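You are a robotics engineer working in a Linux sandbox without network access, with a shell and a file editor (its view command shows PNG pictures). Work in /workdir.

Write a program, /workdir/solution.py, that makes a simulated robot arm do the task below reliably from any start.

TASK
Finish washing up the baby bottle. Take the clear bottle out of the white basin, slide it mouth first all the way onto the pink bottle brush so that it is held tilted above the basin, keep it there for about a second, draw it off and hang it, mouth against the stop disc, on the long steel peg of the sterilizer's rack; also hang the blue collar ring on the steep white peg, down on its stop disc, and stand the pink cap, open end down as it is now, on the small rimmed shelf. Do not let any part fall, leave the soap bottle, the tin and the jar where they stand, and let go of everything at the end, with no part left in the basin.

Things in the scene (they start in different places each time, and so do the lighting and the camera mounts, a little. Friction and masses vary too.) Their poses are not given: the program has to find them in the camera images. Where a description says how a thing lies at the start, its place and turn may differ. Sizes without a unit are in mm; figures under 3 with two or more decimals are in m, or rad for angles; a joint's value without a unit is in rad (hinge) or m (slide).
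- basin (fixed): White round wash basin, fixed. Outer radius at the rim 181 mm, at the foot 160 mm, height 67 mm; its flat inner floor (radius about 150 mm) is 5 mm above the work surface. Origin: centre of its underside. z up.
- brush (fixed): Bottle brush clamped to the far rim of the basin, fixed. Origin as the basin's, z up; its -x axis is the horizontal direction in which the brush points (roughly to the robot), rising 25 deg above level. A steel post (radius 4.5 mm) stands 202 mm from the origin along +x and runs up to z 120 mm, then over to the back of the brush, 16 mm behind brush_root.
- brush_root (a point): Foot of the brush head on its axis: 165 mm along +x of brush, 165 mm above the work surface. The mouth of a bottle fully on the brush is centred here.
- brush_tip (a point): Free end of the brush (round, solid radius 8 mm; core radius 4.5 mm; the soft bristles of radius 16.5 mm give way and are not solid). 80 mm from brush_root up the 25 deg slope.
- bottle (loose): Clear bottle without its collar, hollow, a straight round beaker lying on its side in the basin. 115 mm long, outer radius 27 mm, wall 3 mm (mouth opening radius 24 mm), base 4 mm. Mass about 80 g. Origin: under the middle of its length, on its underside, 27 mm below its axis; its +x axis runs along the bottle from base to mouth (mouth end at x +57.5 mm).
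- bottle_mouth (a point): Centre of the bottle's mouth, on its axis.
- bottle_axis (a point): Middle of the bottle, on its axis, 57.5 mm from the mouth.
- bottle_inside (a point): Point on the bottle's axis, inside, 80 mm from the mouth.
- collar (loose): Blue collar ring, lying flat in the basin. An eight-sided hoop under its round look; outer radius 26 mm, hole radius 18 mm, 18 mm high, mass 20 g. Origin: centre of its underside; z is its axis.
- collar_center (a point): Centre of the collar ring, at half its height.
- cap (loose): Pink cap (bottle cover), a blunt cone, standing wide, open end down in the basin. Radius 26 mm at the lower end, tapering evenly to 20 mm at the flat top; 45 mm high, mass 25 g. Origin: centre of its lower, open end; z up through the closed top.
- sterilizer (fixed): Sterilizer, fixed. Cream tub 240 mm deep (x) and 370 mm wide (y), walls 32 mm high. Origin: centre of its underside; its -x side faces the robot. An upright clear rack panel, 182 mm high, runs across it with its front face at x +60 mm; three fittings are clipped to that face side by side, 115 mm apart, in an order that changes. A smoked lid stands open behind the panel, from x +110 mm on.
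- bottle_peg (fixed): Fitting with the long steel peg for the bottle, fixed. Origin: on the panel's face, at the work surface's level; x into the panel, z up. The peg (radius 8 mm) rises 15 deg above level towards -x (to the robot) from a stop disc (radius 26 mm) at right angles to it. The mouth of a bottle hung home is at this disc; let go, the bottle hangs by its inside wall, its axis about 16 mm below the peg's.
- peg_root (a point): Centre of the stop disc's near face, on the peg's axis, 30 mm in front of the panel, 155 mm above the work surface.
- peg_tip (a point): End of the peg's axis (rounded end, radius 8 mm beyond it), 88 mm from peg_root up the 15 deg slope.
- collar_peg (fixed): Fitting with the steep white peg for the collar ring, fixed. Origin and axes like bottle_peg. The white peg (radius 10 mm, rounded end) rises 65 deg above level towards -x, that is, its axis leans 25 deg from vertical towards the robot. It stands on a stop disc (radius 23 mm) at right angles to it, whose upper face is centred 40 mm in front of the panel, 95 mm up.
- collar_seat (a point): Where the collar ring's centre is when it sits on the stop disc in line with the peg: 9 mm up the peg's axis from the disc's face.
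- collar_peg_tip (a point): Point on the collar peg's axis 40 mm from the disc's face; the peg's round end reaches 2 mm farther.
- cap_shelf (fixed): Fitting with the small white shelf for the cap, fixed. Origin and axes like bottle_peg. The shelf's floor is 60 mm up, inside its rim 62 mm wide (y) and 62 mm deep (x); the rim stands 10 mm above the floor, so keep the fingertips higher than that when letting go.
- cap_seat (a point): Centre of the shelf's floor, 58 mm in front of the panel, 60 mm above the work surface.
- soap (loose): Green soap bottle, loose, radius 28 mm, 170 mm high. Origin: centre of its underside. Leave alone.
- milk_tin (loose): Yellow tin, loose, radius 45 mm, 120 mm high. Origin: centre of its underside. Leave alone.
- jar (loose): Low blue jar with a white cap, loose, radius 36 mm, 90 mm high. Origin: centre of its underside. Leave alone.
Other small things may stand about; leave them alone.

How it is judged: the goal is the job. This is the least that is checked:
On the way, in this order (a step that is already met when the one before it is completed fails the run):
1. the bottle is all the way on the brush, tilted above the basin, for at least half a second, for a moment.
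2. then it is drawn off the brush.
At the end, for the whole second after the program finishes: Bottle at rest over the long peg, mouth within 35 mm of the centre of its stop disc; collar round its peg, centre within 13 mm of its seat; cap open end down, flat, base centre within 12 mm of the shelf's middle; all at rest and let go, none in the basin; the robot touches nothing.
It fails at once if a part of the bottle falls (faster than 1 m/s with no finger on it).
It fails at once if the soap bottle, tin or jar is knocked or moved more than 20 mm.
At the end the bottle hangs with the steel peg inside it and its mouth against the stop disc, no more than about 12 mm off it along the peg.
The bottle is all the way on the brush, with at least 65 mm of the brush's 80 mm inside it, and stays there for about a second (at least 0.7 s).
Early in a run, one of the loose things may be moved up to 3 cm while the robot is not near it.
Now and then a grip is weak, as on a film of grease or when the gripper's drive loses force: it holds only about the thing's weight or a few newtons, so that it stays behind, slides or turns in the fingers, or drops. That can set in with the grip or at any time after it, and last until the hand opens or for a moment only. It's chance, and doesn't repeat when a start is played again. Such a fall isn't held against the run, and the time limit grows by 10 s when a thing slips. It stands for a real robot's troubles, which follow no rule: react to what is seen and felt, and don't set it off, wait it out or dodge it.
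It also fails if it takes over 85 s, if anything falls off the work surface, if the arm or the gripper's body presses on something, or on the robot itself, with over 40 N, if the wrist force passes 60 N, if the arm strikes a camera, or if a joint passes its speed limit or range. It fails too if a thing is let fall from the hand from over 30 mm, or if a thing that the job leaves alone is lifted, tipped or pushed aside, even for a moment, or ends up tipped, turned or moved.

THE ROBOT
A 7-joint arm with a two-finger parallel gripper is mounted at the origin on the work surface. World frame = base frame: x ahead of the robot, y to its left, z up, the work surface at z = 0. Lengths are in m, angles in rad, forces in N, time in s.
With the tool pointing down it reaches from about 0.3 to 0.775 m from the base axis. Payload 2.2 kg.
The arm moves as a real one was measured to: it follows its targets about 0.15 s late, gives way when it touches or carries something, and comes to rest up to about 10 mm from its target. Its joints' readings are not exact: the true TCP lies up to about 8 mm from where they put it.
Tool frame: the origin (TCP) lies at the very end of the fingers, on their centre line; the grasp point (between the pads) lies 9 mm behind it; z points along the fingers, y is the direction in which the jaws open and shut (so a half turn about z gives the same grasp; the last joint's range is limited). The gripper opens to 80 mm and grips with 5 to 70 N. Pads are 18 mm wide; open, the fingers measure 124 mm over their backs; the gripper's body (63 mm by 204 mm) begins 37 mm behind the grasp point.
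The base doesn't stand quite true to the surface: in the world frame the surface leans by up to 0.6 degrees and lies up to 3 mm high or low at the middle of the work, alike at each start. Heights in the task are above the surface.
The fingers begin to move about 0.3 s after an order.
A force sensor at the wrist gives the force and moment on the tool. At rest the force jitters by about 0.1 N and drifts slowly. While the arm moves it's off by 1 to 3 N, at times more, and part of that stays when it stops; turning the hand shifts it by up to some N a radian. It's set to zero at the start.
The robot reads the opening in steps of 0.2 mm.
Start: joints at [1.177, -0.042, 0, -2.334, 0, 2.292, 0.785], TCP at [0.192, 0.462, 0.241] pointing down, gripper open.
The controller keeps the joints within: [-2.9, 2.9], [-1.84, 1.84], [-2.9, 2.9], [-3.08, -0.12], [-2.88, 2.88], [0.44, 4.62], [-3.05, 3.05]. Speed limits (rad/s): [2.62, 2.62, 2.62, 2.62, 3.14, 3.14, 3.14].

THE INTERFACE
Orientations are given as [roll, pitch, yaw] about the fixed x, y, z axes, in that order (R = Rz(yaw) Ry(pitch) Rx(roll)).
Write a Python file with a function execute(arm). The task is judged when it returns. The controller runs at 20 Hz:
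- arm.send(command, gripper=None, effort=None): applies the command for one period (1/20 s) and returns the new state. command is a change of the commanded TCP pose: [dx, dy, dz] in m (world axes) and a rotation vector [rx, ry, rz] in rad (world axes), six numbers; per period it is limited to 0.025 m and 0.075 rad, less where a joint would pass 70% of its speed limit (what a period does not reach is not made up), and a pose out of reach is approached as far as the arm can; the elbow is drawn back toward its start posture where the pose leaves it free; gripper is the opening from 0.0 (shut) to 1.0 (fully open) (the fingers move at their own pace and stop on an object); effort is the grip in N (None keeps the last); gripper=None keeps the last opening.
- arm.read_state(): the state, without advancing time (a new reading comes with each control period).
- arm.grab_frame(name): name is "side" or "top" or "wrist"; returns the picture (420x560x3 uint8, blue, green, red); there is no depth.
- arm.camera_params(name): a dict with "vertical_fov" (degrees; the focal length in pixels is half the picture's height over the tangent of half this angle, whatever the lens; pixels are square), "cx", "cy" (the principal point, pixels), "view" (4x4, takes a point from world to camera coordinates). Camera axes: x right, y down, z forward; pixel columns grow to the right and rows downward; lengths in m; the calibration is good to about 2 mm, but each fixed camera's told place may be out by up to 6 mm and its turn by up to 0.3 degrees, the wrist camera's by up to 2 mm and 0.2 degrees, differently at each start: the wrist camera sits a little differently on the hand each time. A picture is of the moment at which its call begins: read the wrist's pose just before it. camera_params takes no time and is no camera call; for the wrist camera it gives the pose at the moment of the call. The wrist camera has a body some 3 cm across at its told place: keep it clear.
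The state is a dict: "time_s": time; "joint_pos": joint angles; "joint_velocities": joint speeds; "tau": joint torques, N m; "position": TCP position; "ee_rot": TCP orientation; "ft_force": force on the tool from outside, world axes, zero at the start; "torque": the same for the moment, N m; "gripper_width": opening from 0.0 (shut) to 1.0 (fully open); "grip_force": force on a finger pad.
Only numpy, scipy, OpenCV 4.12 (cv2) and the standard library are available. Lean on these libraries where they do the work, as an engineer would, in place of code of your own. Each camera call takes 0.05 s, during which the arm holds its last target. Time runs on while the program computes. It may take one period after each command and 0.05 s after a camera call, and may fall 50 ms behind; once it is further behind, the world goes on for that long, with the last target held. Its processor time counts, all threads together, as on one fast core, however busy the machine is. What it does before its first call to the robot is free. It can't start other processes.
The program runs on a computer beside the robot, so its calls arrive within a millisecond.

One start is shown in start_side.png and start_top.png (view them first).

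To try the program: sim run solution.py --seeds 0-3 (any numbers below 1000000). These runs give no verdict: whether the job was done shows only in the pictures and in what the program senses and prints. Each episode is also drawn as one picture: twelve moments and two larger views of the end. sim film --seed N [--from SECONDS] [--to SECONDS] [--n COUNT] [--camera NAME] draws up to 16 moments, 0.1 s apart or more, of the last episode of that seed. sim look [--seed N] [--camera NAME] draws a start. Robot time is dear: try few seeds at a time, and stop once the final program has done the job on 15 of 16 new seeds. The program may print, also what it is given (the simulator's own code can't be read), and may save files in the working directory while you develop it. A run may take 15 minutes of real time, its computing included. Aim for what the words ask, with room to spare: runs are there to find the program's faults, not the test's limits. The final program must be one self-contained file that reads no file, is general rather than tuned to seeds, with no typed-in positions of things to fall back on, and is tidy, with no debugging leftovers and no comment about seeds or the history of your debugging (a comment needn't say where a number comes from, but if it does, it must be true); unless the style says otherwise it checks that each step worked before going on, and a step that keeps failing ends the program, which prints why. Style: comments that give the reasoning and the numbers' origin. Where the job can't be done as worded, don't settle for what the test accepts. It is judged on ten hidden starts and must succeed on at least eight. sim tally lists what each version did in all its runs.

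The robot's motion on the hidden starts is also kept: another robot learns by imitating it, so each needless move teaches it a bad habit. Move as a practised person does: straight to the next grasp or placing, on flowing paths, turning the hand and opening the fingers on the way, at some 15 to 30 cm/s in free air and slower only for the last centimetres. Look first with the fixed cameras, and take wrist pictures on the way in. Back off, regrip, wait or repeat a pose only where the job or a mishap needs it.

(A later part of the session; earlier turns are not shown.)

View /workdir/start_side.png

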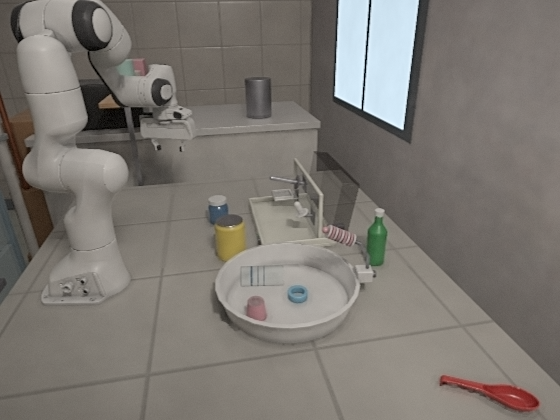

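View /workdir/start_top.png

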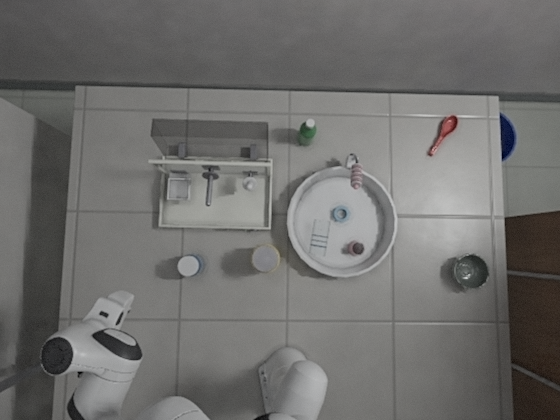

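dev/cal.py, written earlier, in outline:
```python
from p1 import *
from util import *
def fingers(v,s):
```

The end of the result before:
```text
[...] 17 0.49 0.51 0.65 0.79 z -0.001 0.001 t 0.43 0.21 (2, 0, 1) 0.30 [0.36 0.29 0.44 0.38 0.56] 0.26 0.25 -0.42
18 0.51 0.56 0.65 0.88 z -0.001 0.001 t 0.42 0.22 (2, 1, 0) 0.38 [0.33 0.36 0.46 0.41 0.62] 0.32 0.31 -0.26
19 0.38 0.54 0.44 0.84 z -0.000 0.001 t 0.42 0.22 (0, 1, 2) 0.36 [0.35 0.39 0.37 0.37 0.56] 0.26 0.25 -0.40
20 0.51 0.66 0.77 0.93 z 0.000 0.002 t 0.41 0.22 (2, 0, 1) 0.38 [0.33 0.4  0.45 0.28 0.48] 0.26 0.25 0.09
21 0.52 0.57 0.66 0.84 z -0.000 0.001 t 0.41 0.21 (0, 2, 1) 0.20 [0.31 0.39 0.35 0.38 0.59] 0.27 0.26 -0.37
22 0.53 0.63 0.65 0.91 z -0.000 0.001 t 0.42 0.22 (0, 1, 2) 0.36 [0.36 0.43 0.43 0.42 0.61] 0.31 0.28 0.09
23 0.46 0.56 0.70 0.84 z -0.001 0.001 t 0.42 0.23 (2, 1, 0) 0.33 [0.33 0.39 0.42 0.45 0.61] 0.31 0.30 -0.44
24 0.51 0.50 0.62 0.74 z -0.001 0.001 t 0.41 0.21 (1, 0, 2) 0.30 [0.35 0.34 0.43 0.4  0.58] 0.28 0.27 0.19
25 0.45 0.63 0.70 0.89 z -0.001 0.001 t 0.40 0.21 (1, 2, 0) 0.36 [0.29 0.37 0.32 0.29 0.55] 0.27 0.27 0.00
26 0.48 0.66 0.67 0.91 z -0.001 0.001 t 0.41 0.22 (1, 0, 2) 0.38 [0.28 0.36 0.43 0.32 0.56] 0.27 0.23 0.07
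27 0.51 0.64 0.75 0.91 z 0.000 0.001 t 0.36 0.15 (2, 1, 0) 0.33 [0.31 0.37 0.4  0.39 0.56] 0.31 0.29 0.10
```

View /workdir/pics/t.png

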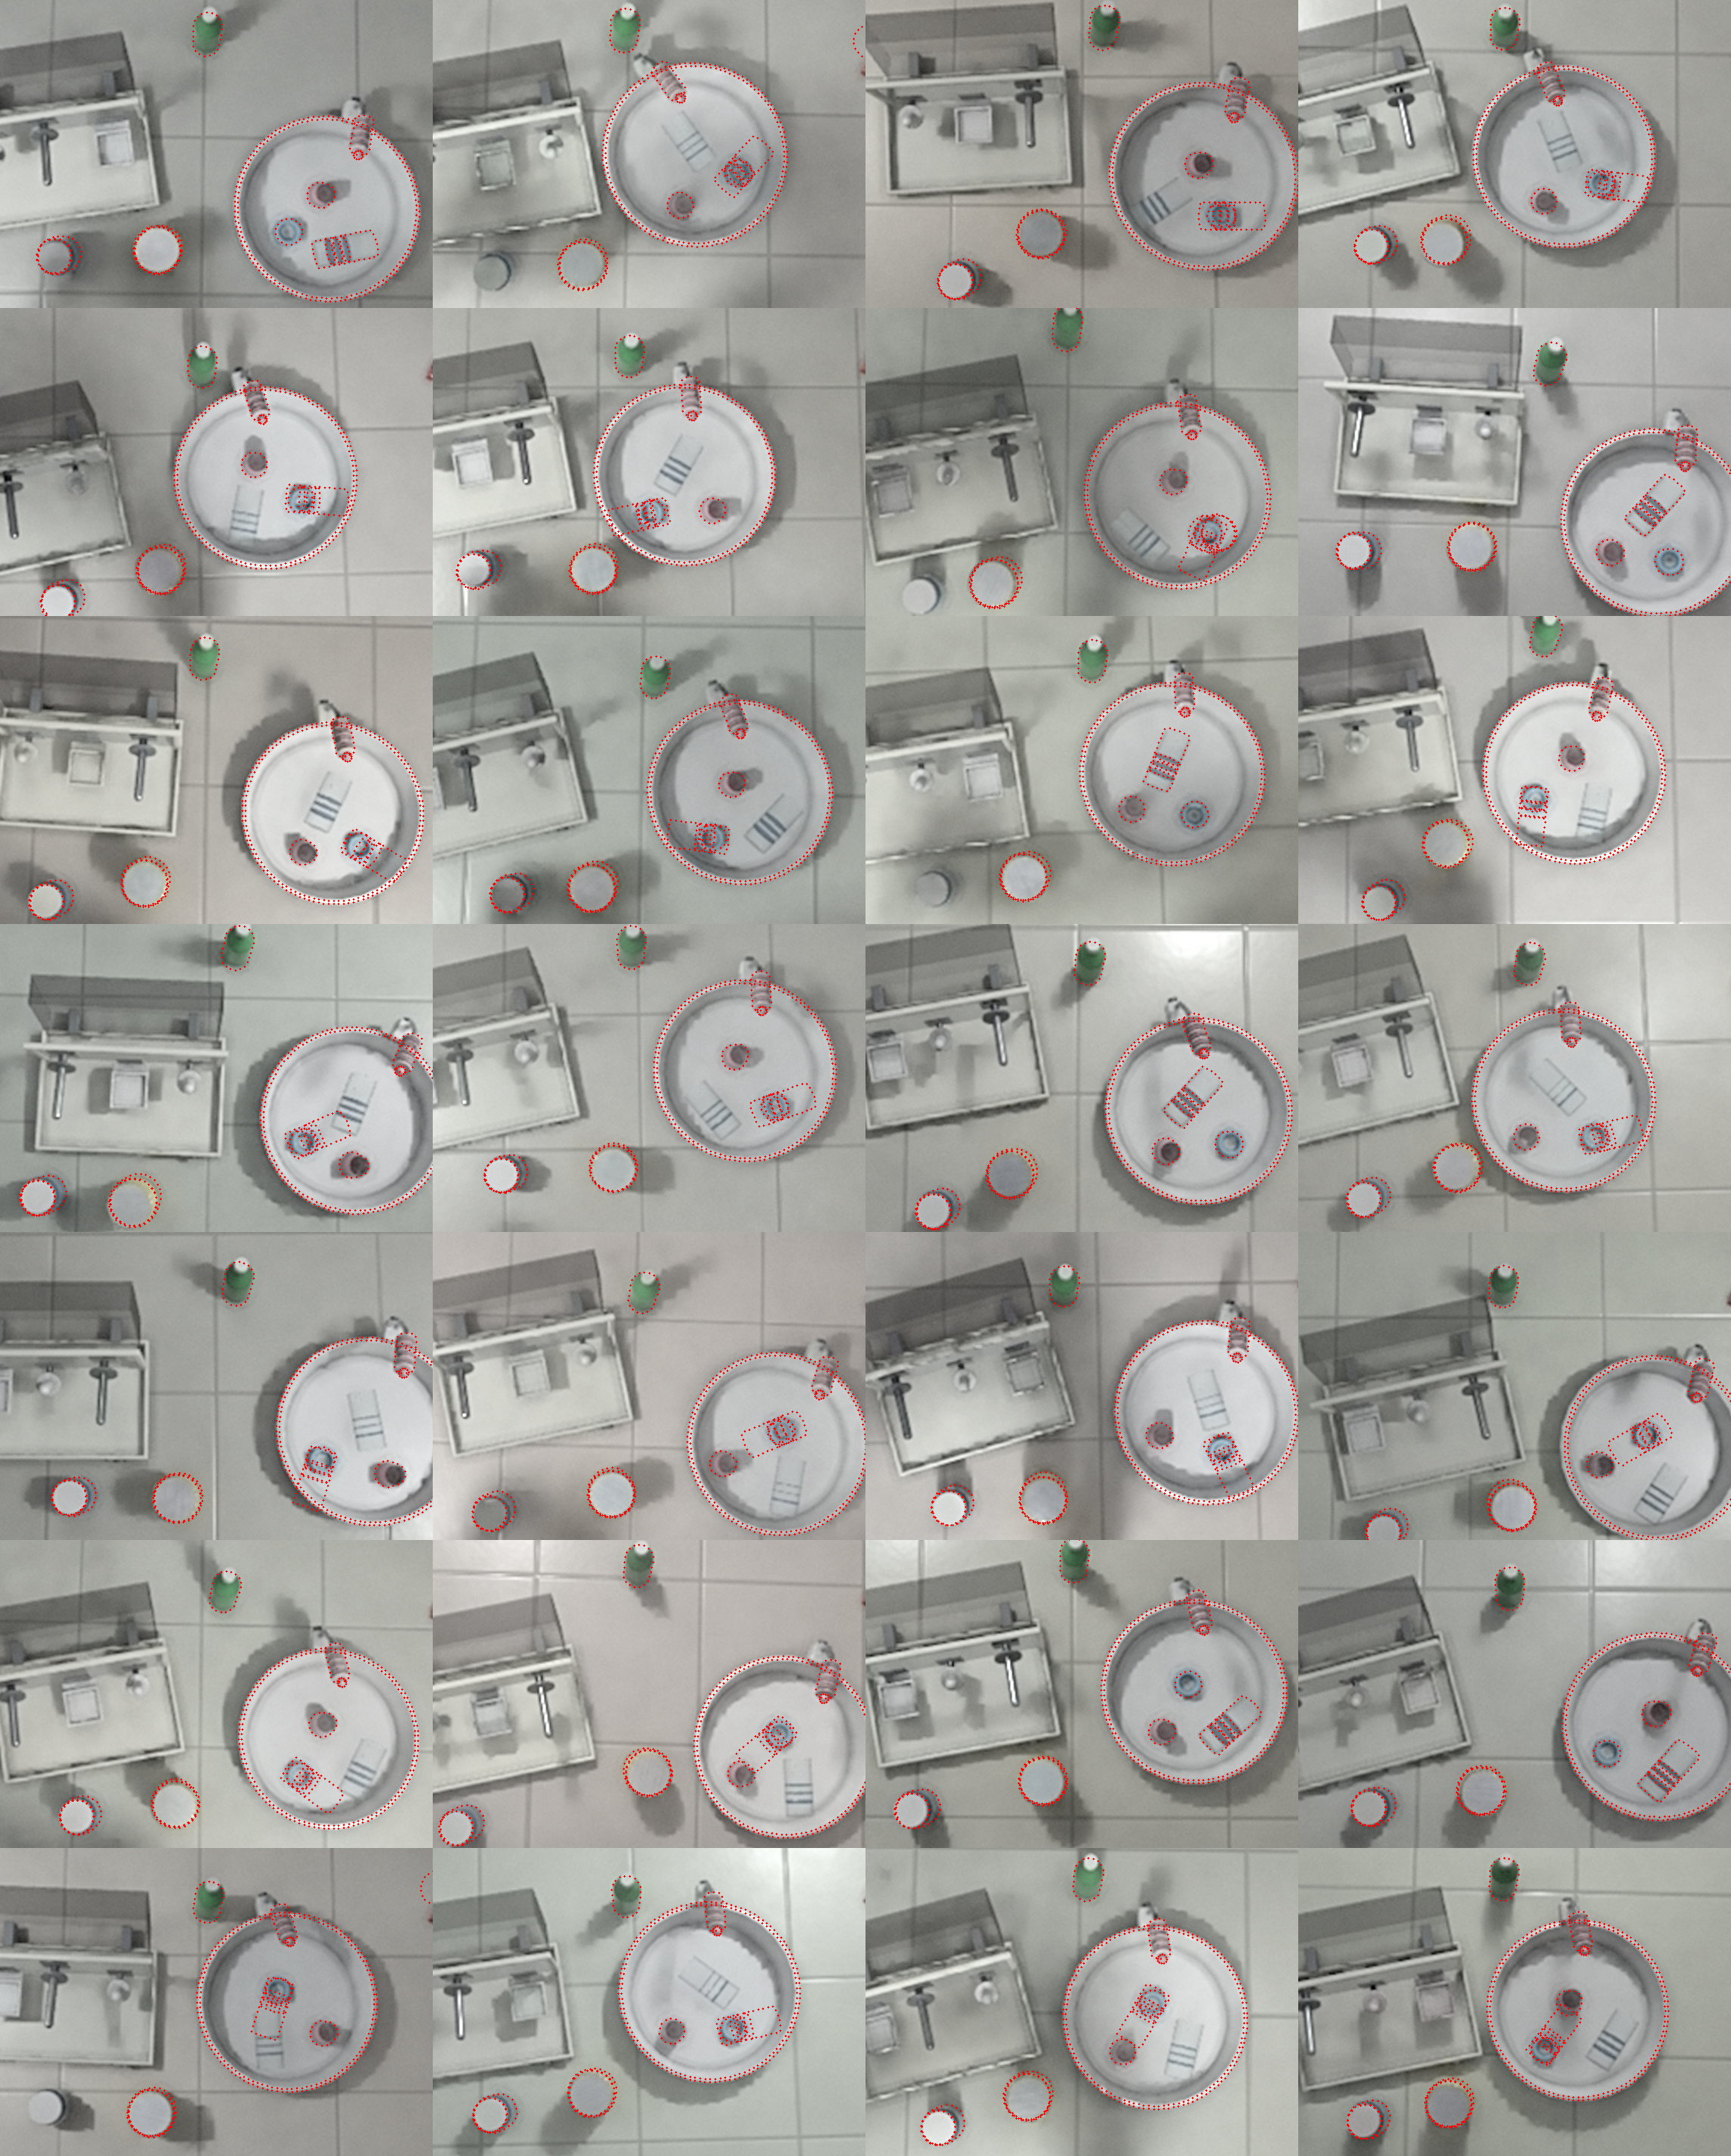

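```bash
cd /workdir; cat > dev/a.py <<'E'
from cal import *
import time
res=pickle.load(open('/workdir/data/res2.pkl','rb'))
DARKBLUE=np.array([.3,-.3,-1],np.float32)
COARSE=[Outline(lathe((27,0),(27,115)),-PINK),Outline(lathe((27,0),(27,115)),-BRIGHT)]+[Outline(lathe((27,z-2),(27,z+2)),DARKBLUE) for z in (57,72,87)]
ims=[];ims2=[]
for k in range(28):
    d=load(k);B,S,order,P=res[k]
    img=np.mean(d['top'][1],0).astype(np.uint8);v=View(d['top'][0],img)
    v.hide(apply(B,BRUSH_MODEL[0].points),2);v.hide(apply(B,BRUSH_MODEL[1].points),2)
    for n in('cap','collar'):v.hide(apply(P[n],PART[n][0].points),3)
    c=sweep(v,COARSE,[lying(B[:2,3],a) for a in np.radians(np.arange(0,360,5))],(.12,.12))
    P['bottle']=c[0][1];alt=[x[0] for x in c if x[1][:3,2]@c[0][1][:3,2]<.5][0]
    print(k,'%.2f %.2f'%(c[0][0],alt),-P['bottle'][:2,2])
    p=v.project(B[:3,3]).astype(int)
    ims2.append(overlay(v,img,[(COARSE[:1],P['bottle'])],2,(p[0]-60,p[1]-60,p[0]+60,p[1]+60)))
    for s,c,img in d['shots'][2:]:
        v=View(c,img);fingers(v,s);it=[]
        for n in PART:
            t=time.time()
            Q,sc=slide(v,PART[n],P[n],.03);t1=time.time();Q,f=fit([v],PART[n][:2],Q,[.01,.01,.01,1e-5,1e-5,.1 if n=='bottle' else 1e-5],(10,7,5,3,3,2))
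            print('   ',n,(Q-P[n])[:3,3]/MM,'%.2f %.2f t %.3f %.3f'%(sc,f,t1-t,time.time()-t1));it.append((PART[n],Q))
            if n=='bottle':
                z=np.arange(40,100,.25);pr=np.mean([v.read(v.log,v.project(apply(Q,np.c_[0*z,0*z+y,z]*MM))[None])[0]@BLUE for y in np.arange(-20,21,2)],0);pr-=np.median(pr[:30])
                print('      ',[round(float((z*pr)[m].sum()/pr[m].sum()),1) for m in [(abs(z-c)<7) for c in(57,72,87)]])
        B1,sc=slide(v,BASIN,B,.025);B1,f=fit([v],BASIN,B1,[.01,.01,.01,.005,.005,1e-5]);print('    basin',(B1-B)[:3,3]/MM,f)
        it.append((BASIN+BRUSH_MODEL,B1))
        ims.append(overlay(v,img,it,2.01))
sheet([ims[i] for i in (0,3,4,6)],2);sheet(ims2,7,'/workdir/pics/t2.png')
pickle.dump(res,open('/workdir/data/res2.pkl','wb'))
E
python3 dev/a.py
```

View /workdir/pics/t.png

View /workdir/pics/t2.png

```text
0 0.41 0.38 [ 0.1736 -0.9848]
    cap [ 5.5864 -8.6977  0.5155] 0.56 1.00 t 0.004 0.005
    collar [ 2.7522 -3.3001  1.3048] 0.70 1.00 t 0.003 0.004
    bottle [ 5.4293 -3.8292  3.6528] 0.32 0.55 t 0.005 0.006
       [56.4, 70.8, 85.0]
    basin [ 5.3491 -8.5131  1.8645] 0.44868642
    cap [ 4.6979 -9.1731  0.7895] 0.59 0.98 t 0.004 0.005
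    collar [ 3.8488 -3.5021  4.4665] 0.72 0.97 t 0.004 0.005
    bottle [ 5.6427 -9.3104  2.8695] 0.35 0.51 t 0.006 0.007
       [56.8, 72.4, 88.1]
    basin [ 5.0785 -7.8039  0.2572] 0.42856956
1 0.30 0.29 [0.8192 0.5736]
    cap [  7.5921 -14.4895   0.7025] 0.41 0.74 t 0.003 0.005
    collar [  8.0302 -13.142    4.0407] 0.67 1.00 t 0.003 0.005
    bottle [  4.7212 -12.8059   6.7305] 0.31 0.52 t 0.005 0.007
       [53.8, 68.7, 84.8]
    basin [  8.0851 -10.6326   1.4162] 0.49896008
    cap [  7.0041 -15.0721   3.895 ] 0.47 0.85 t 0.004 0.005
    collar [  6.7959 -13.7137   3.2089] 0.69 1.00 t 0.004 0.005
    bottle [  4.4828 -12.7583   5.4198] 0.31 0.53 t 0.006 0.008
       [53.0, 68.6, 85.5]
    basin [  6.0088 -12.0894   0.445 ] 0.5621644
2 0.45 0.41 [ 0.5   -0.866]
    cap [ 0.827  -9.3859  1.0239] 0.55 0.95 t 0.004 0.006
    collar [ 2.9213 -6.2541  4.9075] 0.70 1.00 t 0.004 0.005
    bottle [ 2.0695 -2.3922  3.9896] 0.30 0.49 t 0.006 0.008
       [54.1, 70.4, 87.9]
    basin [ 1.7443 -6.873  -2.6889] 0.43967474
    cap [-0.0051 -9.5647  1.8435] 0.58 0.92 t 0.004 0.005
    collar [ 2.8429 -6.3729  5.6332] 0.71 0.98 t 0.004 0.005
    bottle [ 1.6195 -3.0055  3.5617] 0.34 0.51 t 0.006 0.008
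       [55.9, 72.2, 88.1]
    basin [-1.4766 -6.9744 -3.1778] 0.41379312
3 0.38 0.35 [0.9397 0.342 ]
    cap [4.819  1.2953 1.9187] 0.54 0.97 t 0.003 0.005
    collar [7.5506 0.4919 4.2381] 0.70 1.00 t 0.003 0.005
    bottle [ 2.5887 -1.514   7.1484] 0.31 0.53 t 0.005 0.007
       [52.8, 68.6, 85.5]
    basin [ 7.0946  0.4764 -0.3289] 0.51205283
    cap [3.854  0.8496 0.8871] 0.57 1.00 t 0.003 0.005
    collar [7.6986 0.4618 5.3459] 0.72 1.00 t 0.004 0.005
    bottle [ 2.408  -1.7597  5.3217] 0.33 0.53 t 0.005 0.007
       [53.0, 69.4, 87.0]
    basin [ 5.3478 -2.9588  1.926 ] 0.5647273
4 0.37 0.34 [-0.9659  0.2588]
5 0.47 0.43 [ 0.866 -0.5  ]
6 0.37 0.37 [-0.7071 -0.7071]
7 0.44 0.40 [ 0.766  -0.6428]
8 0.48 0.41 [ 0.9063 -0.4226]
9 0.46 0.42 [ 0.766  -0.6428]
10 0.44 0.42 [ 0.9063 -0.4226]
11 0.35 0.35 [-0.9659  0.2588]
12 0.43 0.43 [ 0.9397 -0.342 ]
13 0.39 0.37 [0.766  0.6428]
14 0.46 0.42 [ 0.7071 -0.7071]
15 0.30 0.27 [0.7071 0.7071]
16 0.36 0.30 [0.9848 0.1736]
17 0.26 0.25 [-0.9848  0.1736]
18 0.34 0.28 [0.9659 0.2588]
19 0.46 0.46 [ 0.8192 -0.5736]
20 0.39 0.36 [ 0.9063 -0.4226]
21 0.42 0.35 [0.9962 0.0872]
22 0.43 0.38 [ 0.6428 -0.766 ]
23 0.47 0.47 [ 0.766  -0.6428]
24 0.35 0.35 [-0.9962 -0.0872]
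25 0.33 0.29 [0.6428 0.766 ]
26 0.38 0.38 [-0.9659  0.2588]
27 0.46 0.44 [ 0.866 -0.5  ]
```

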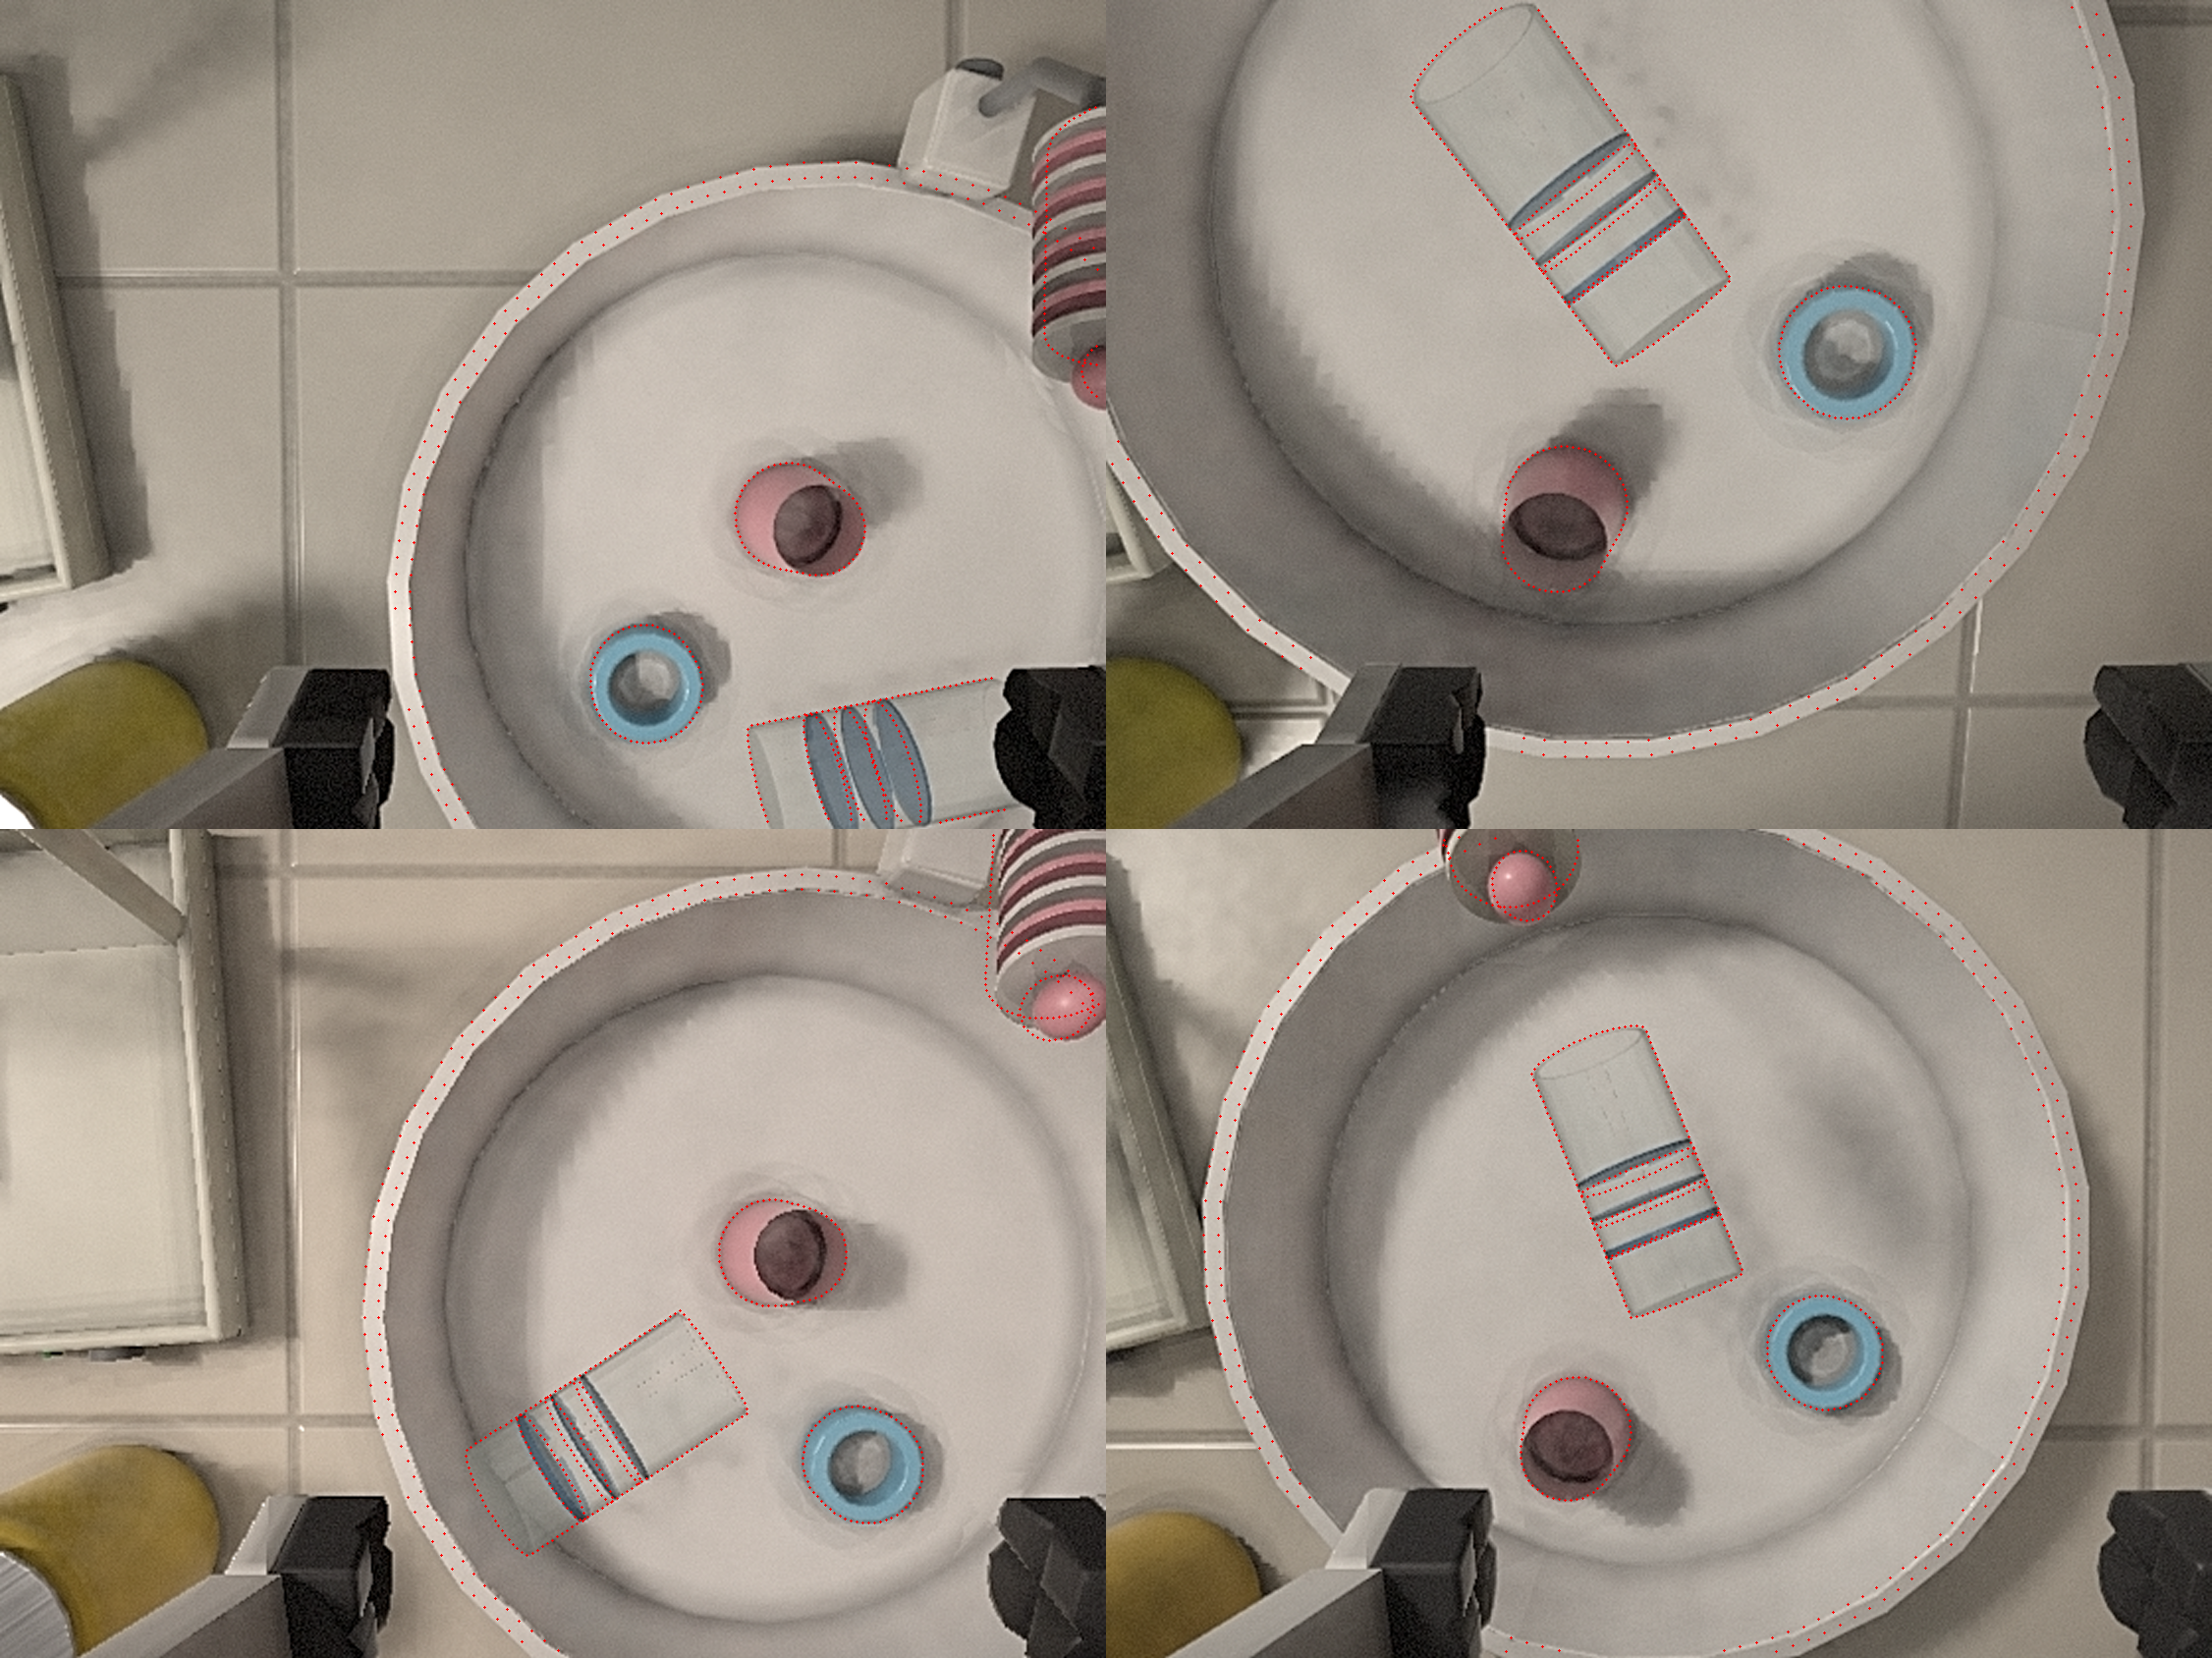

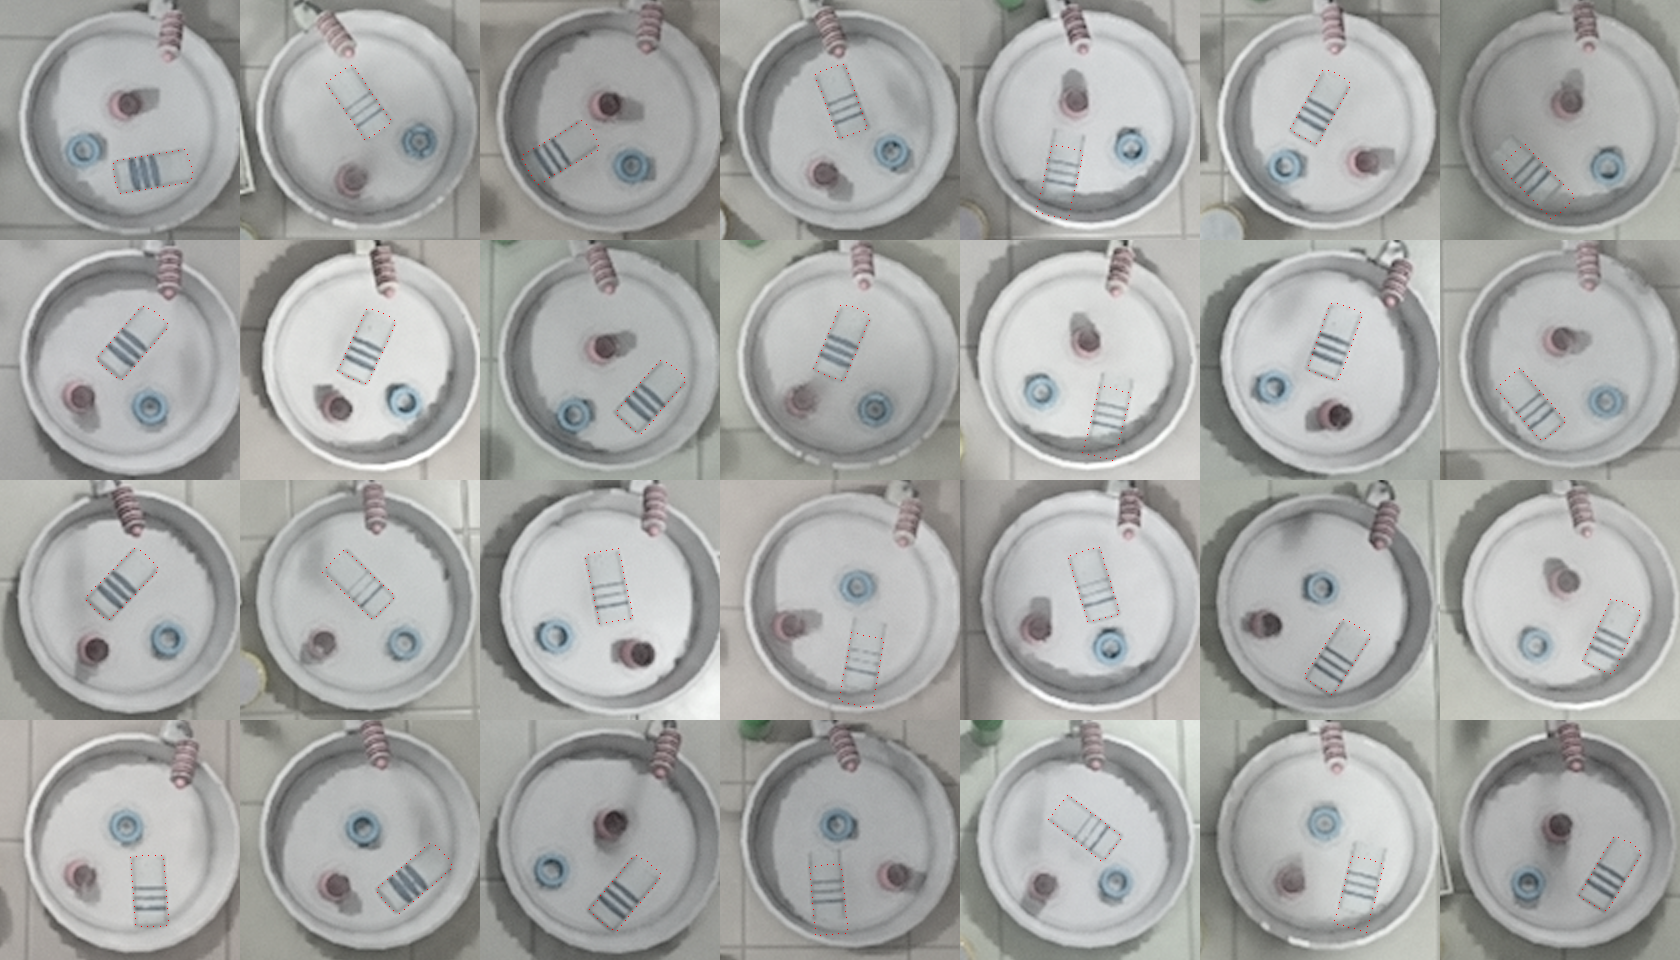

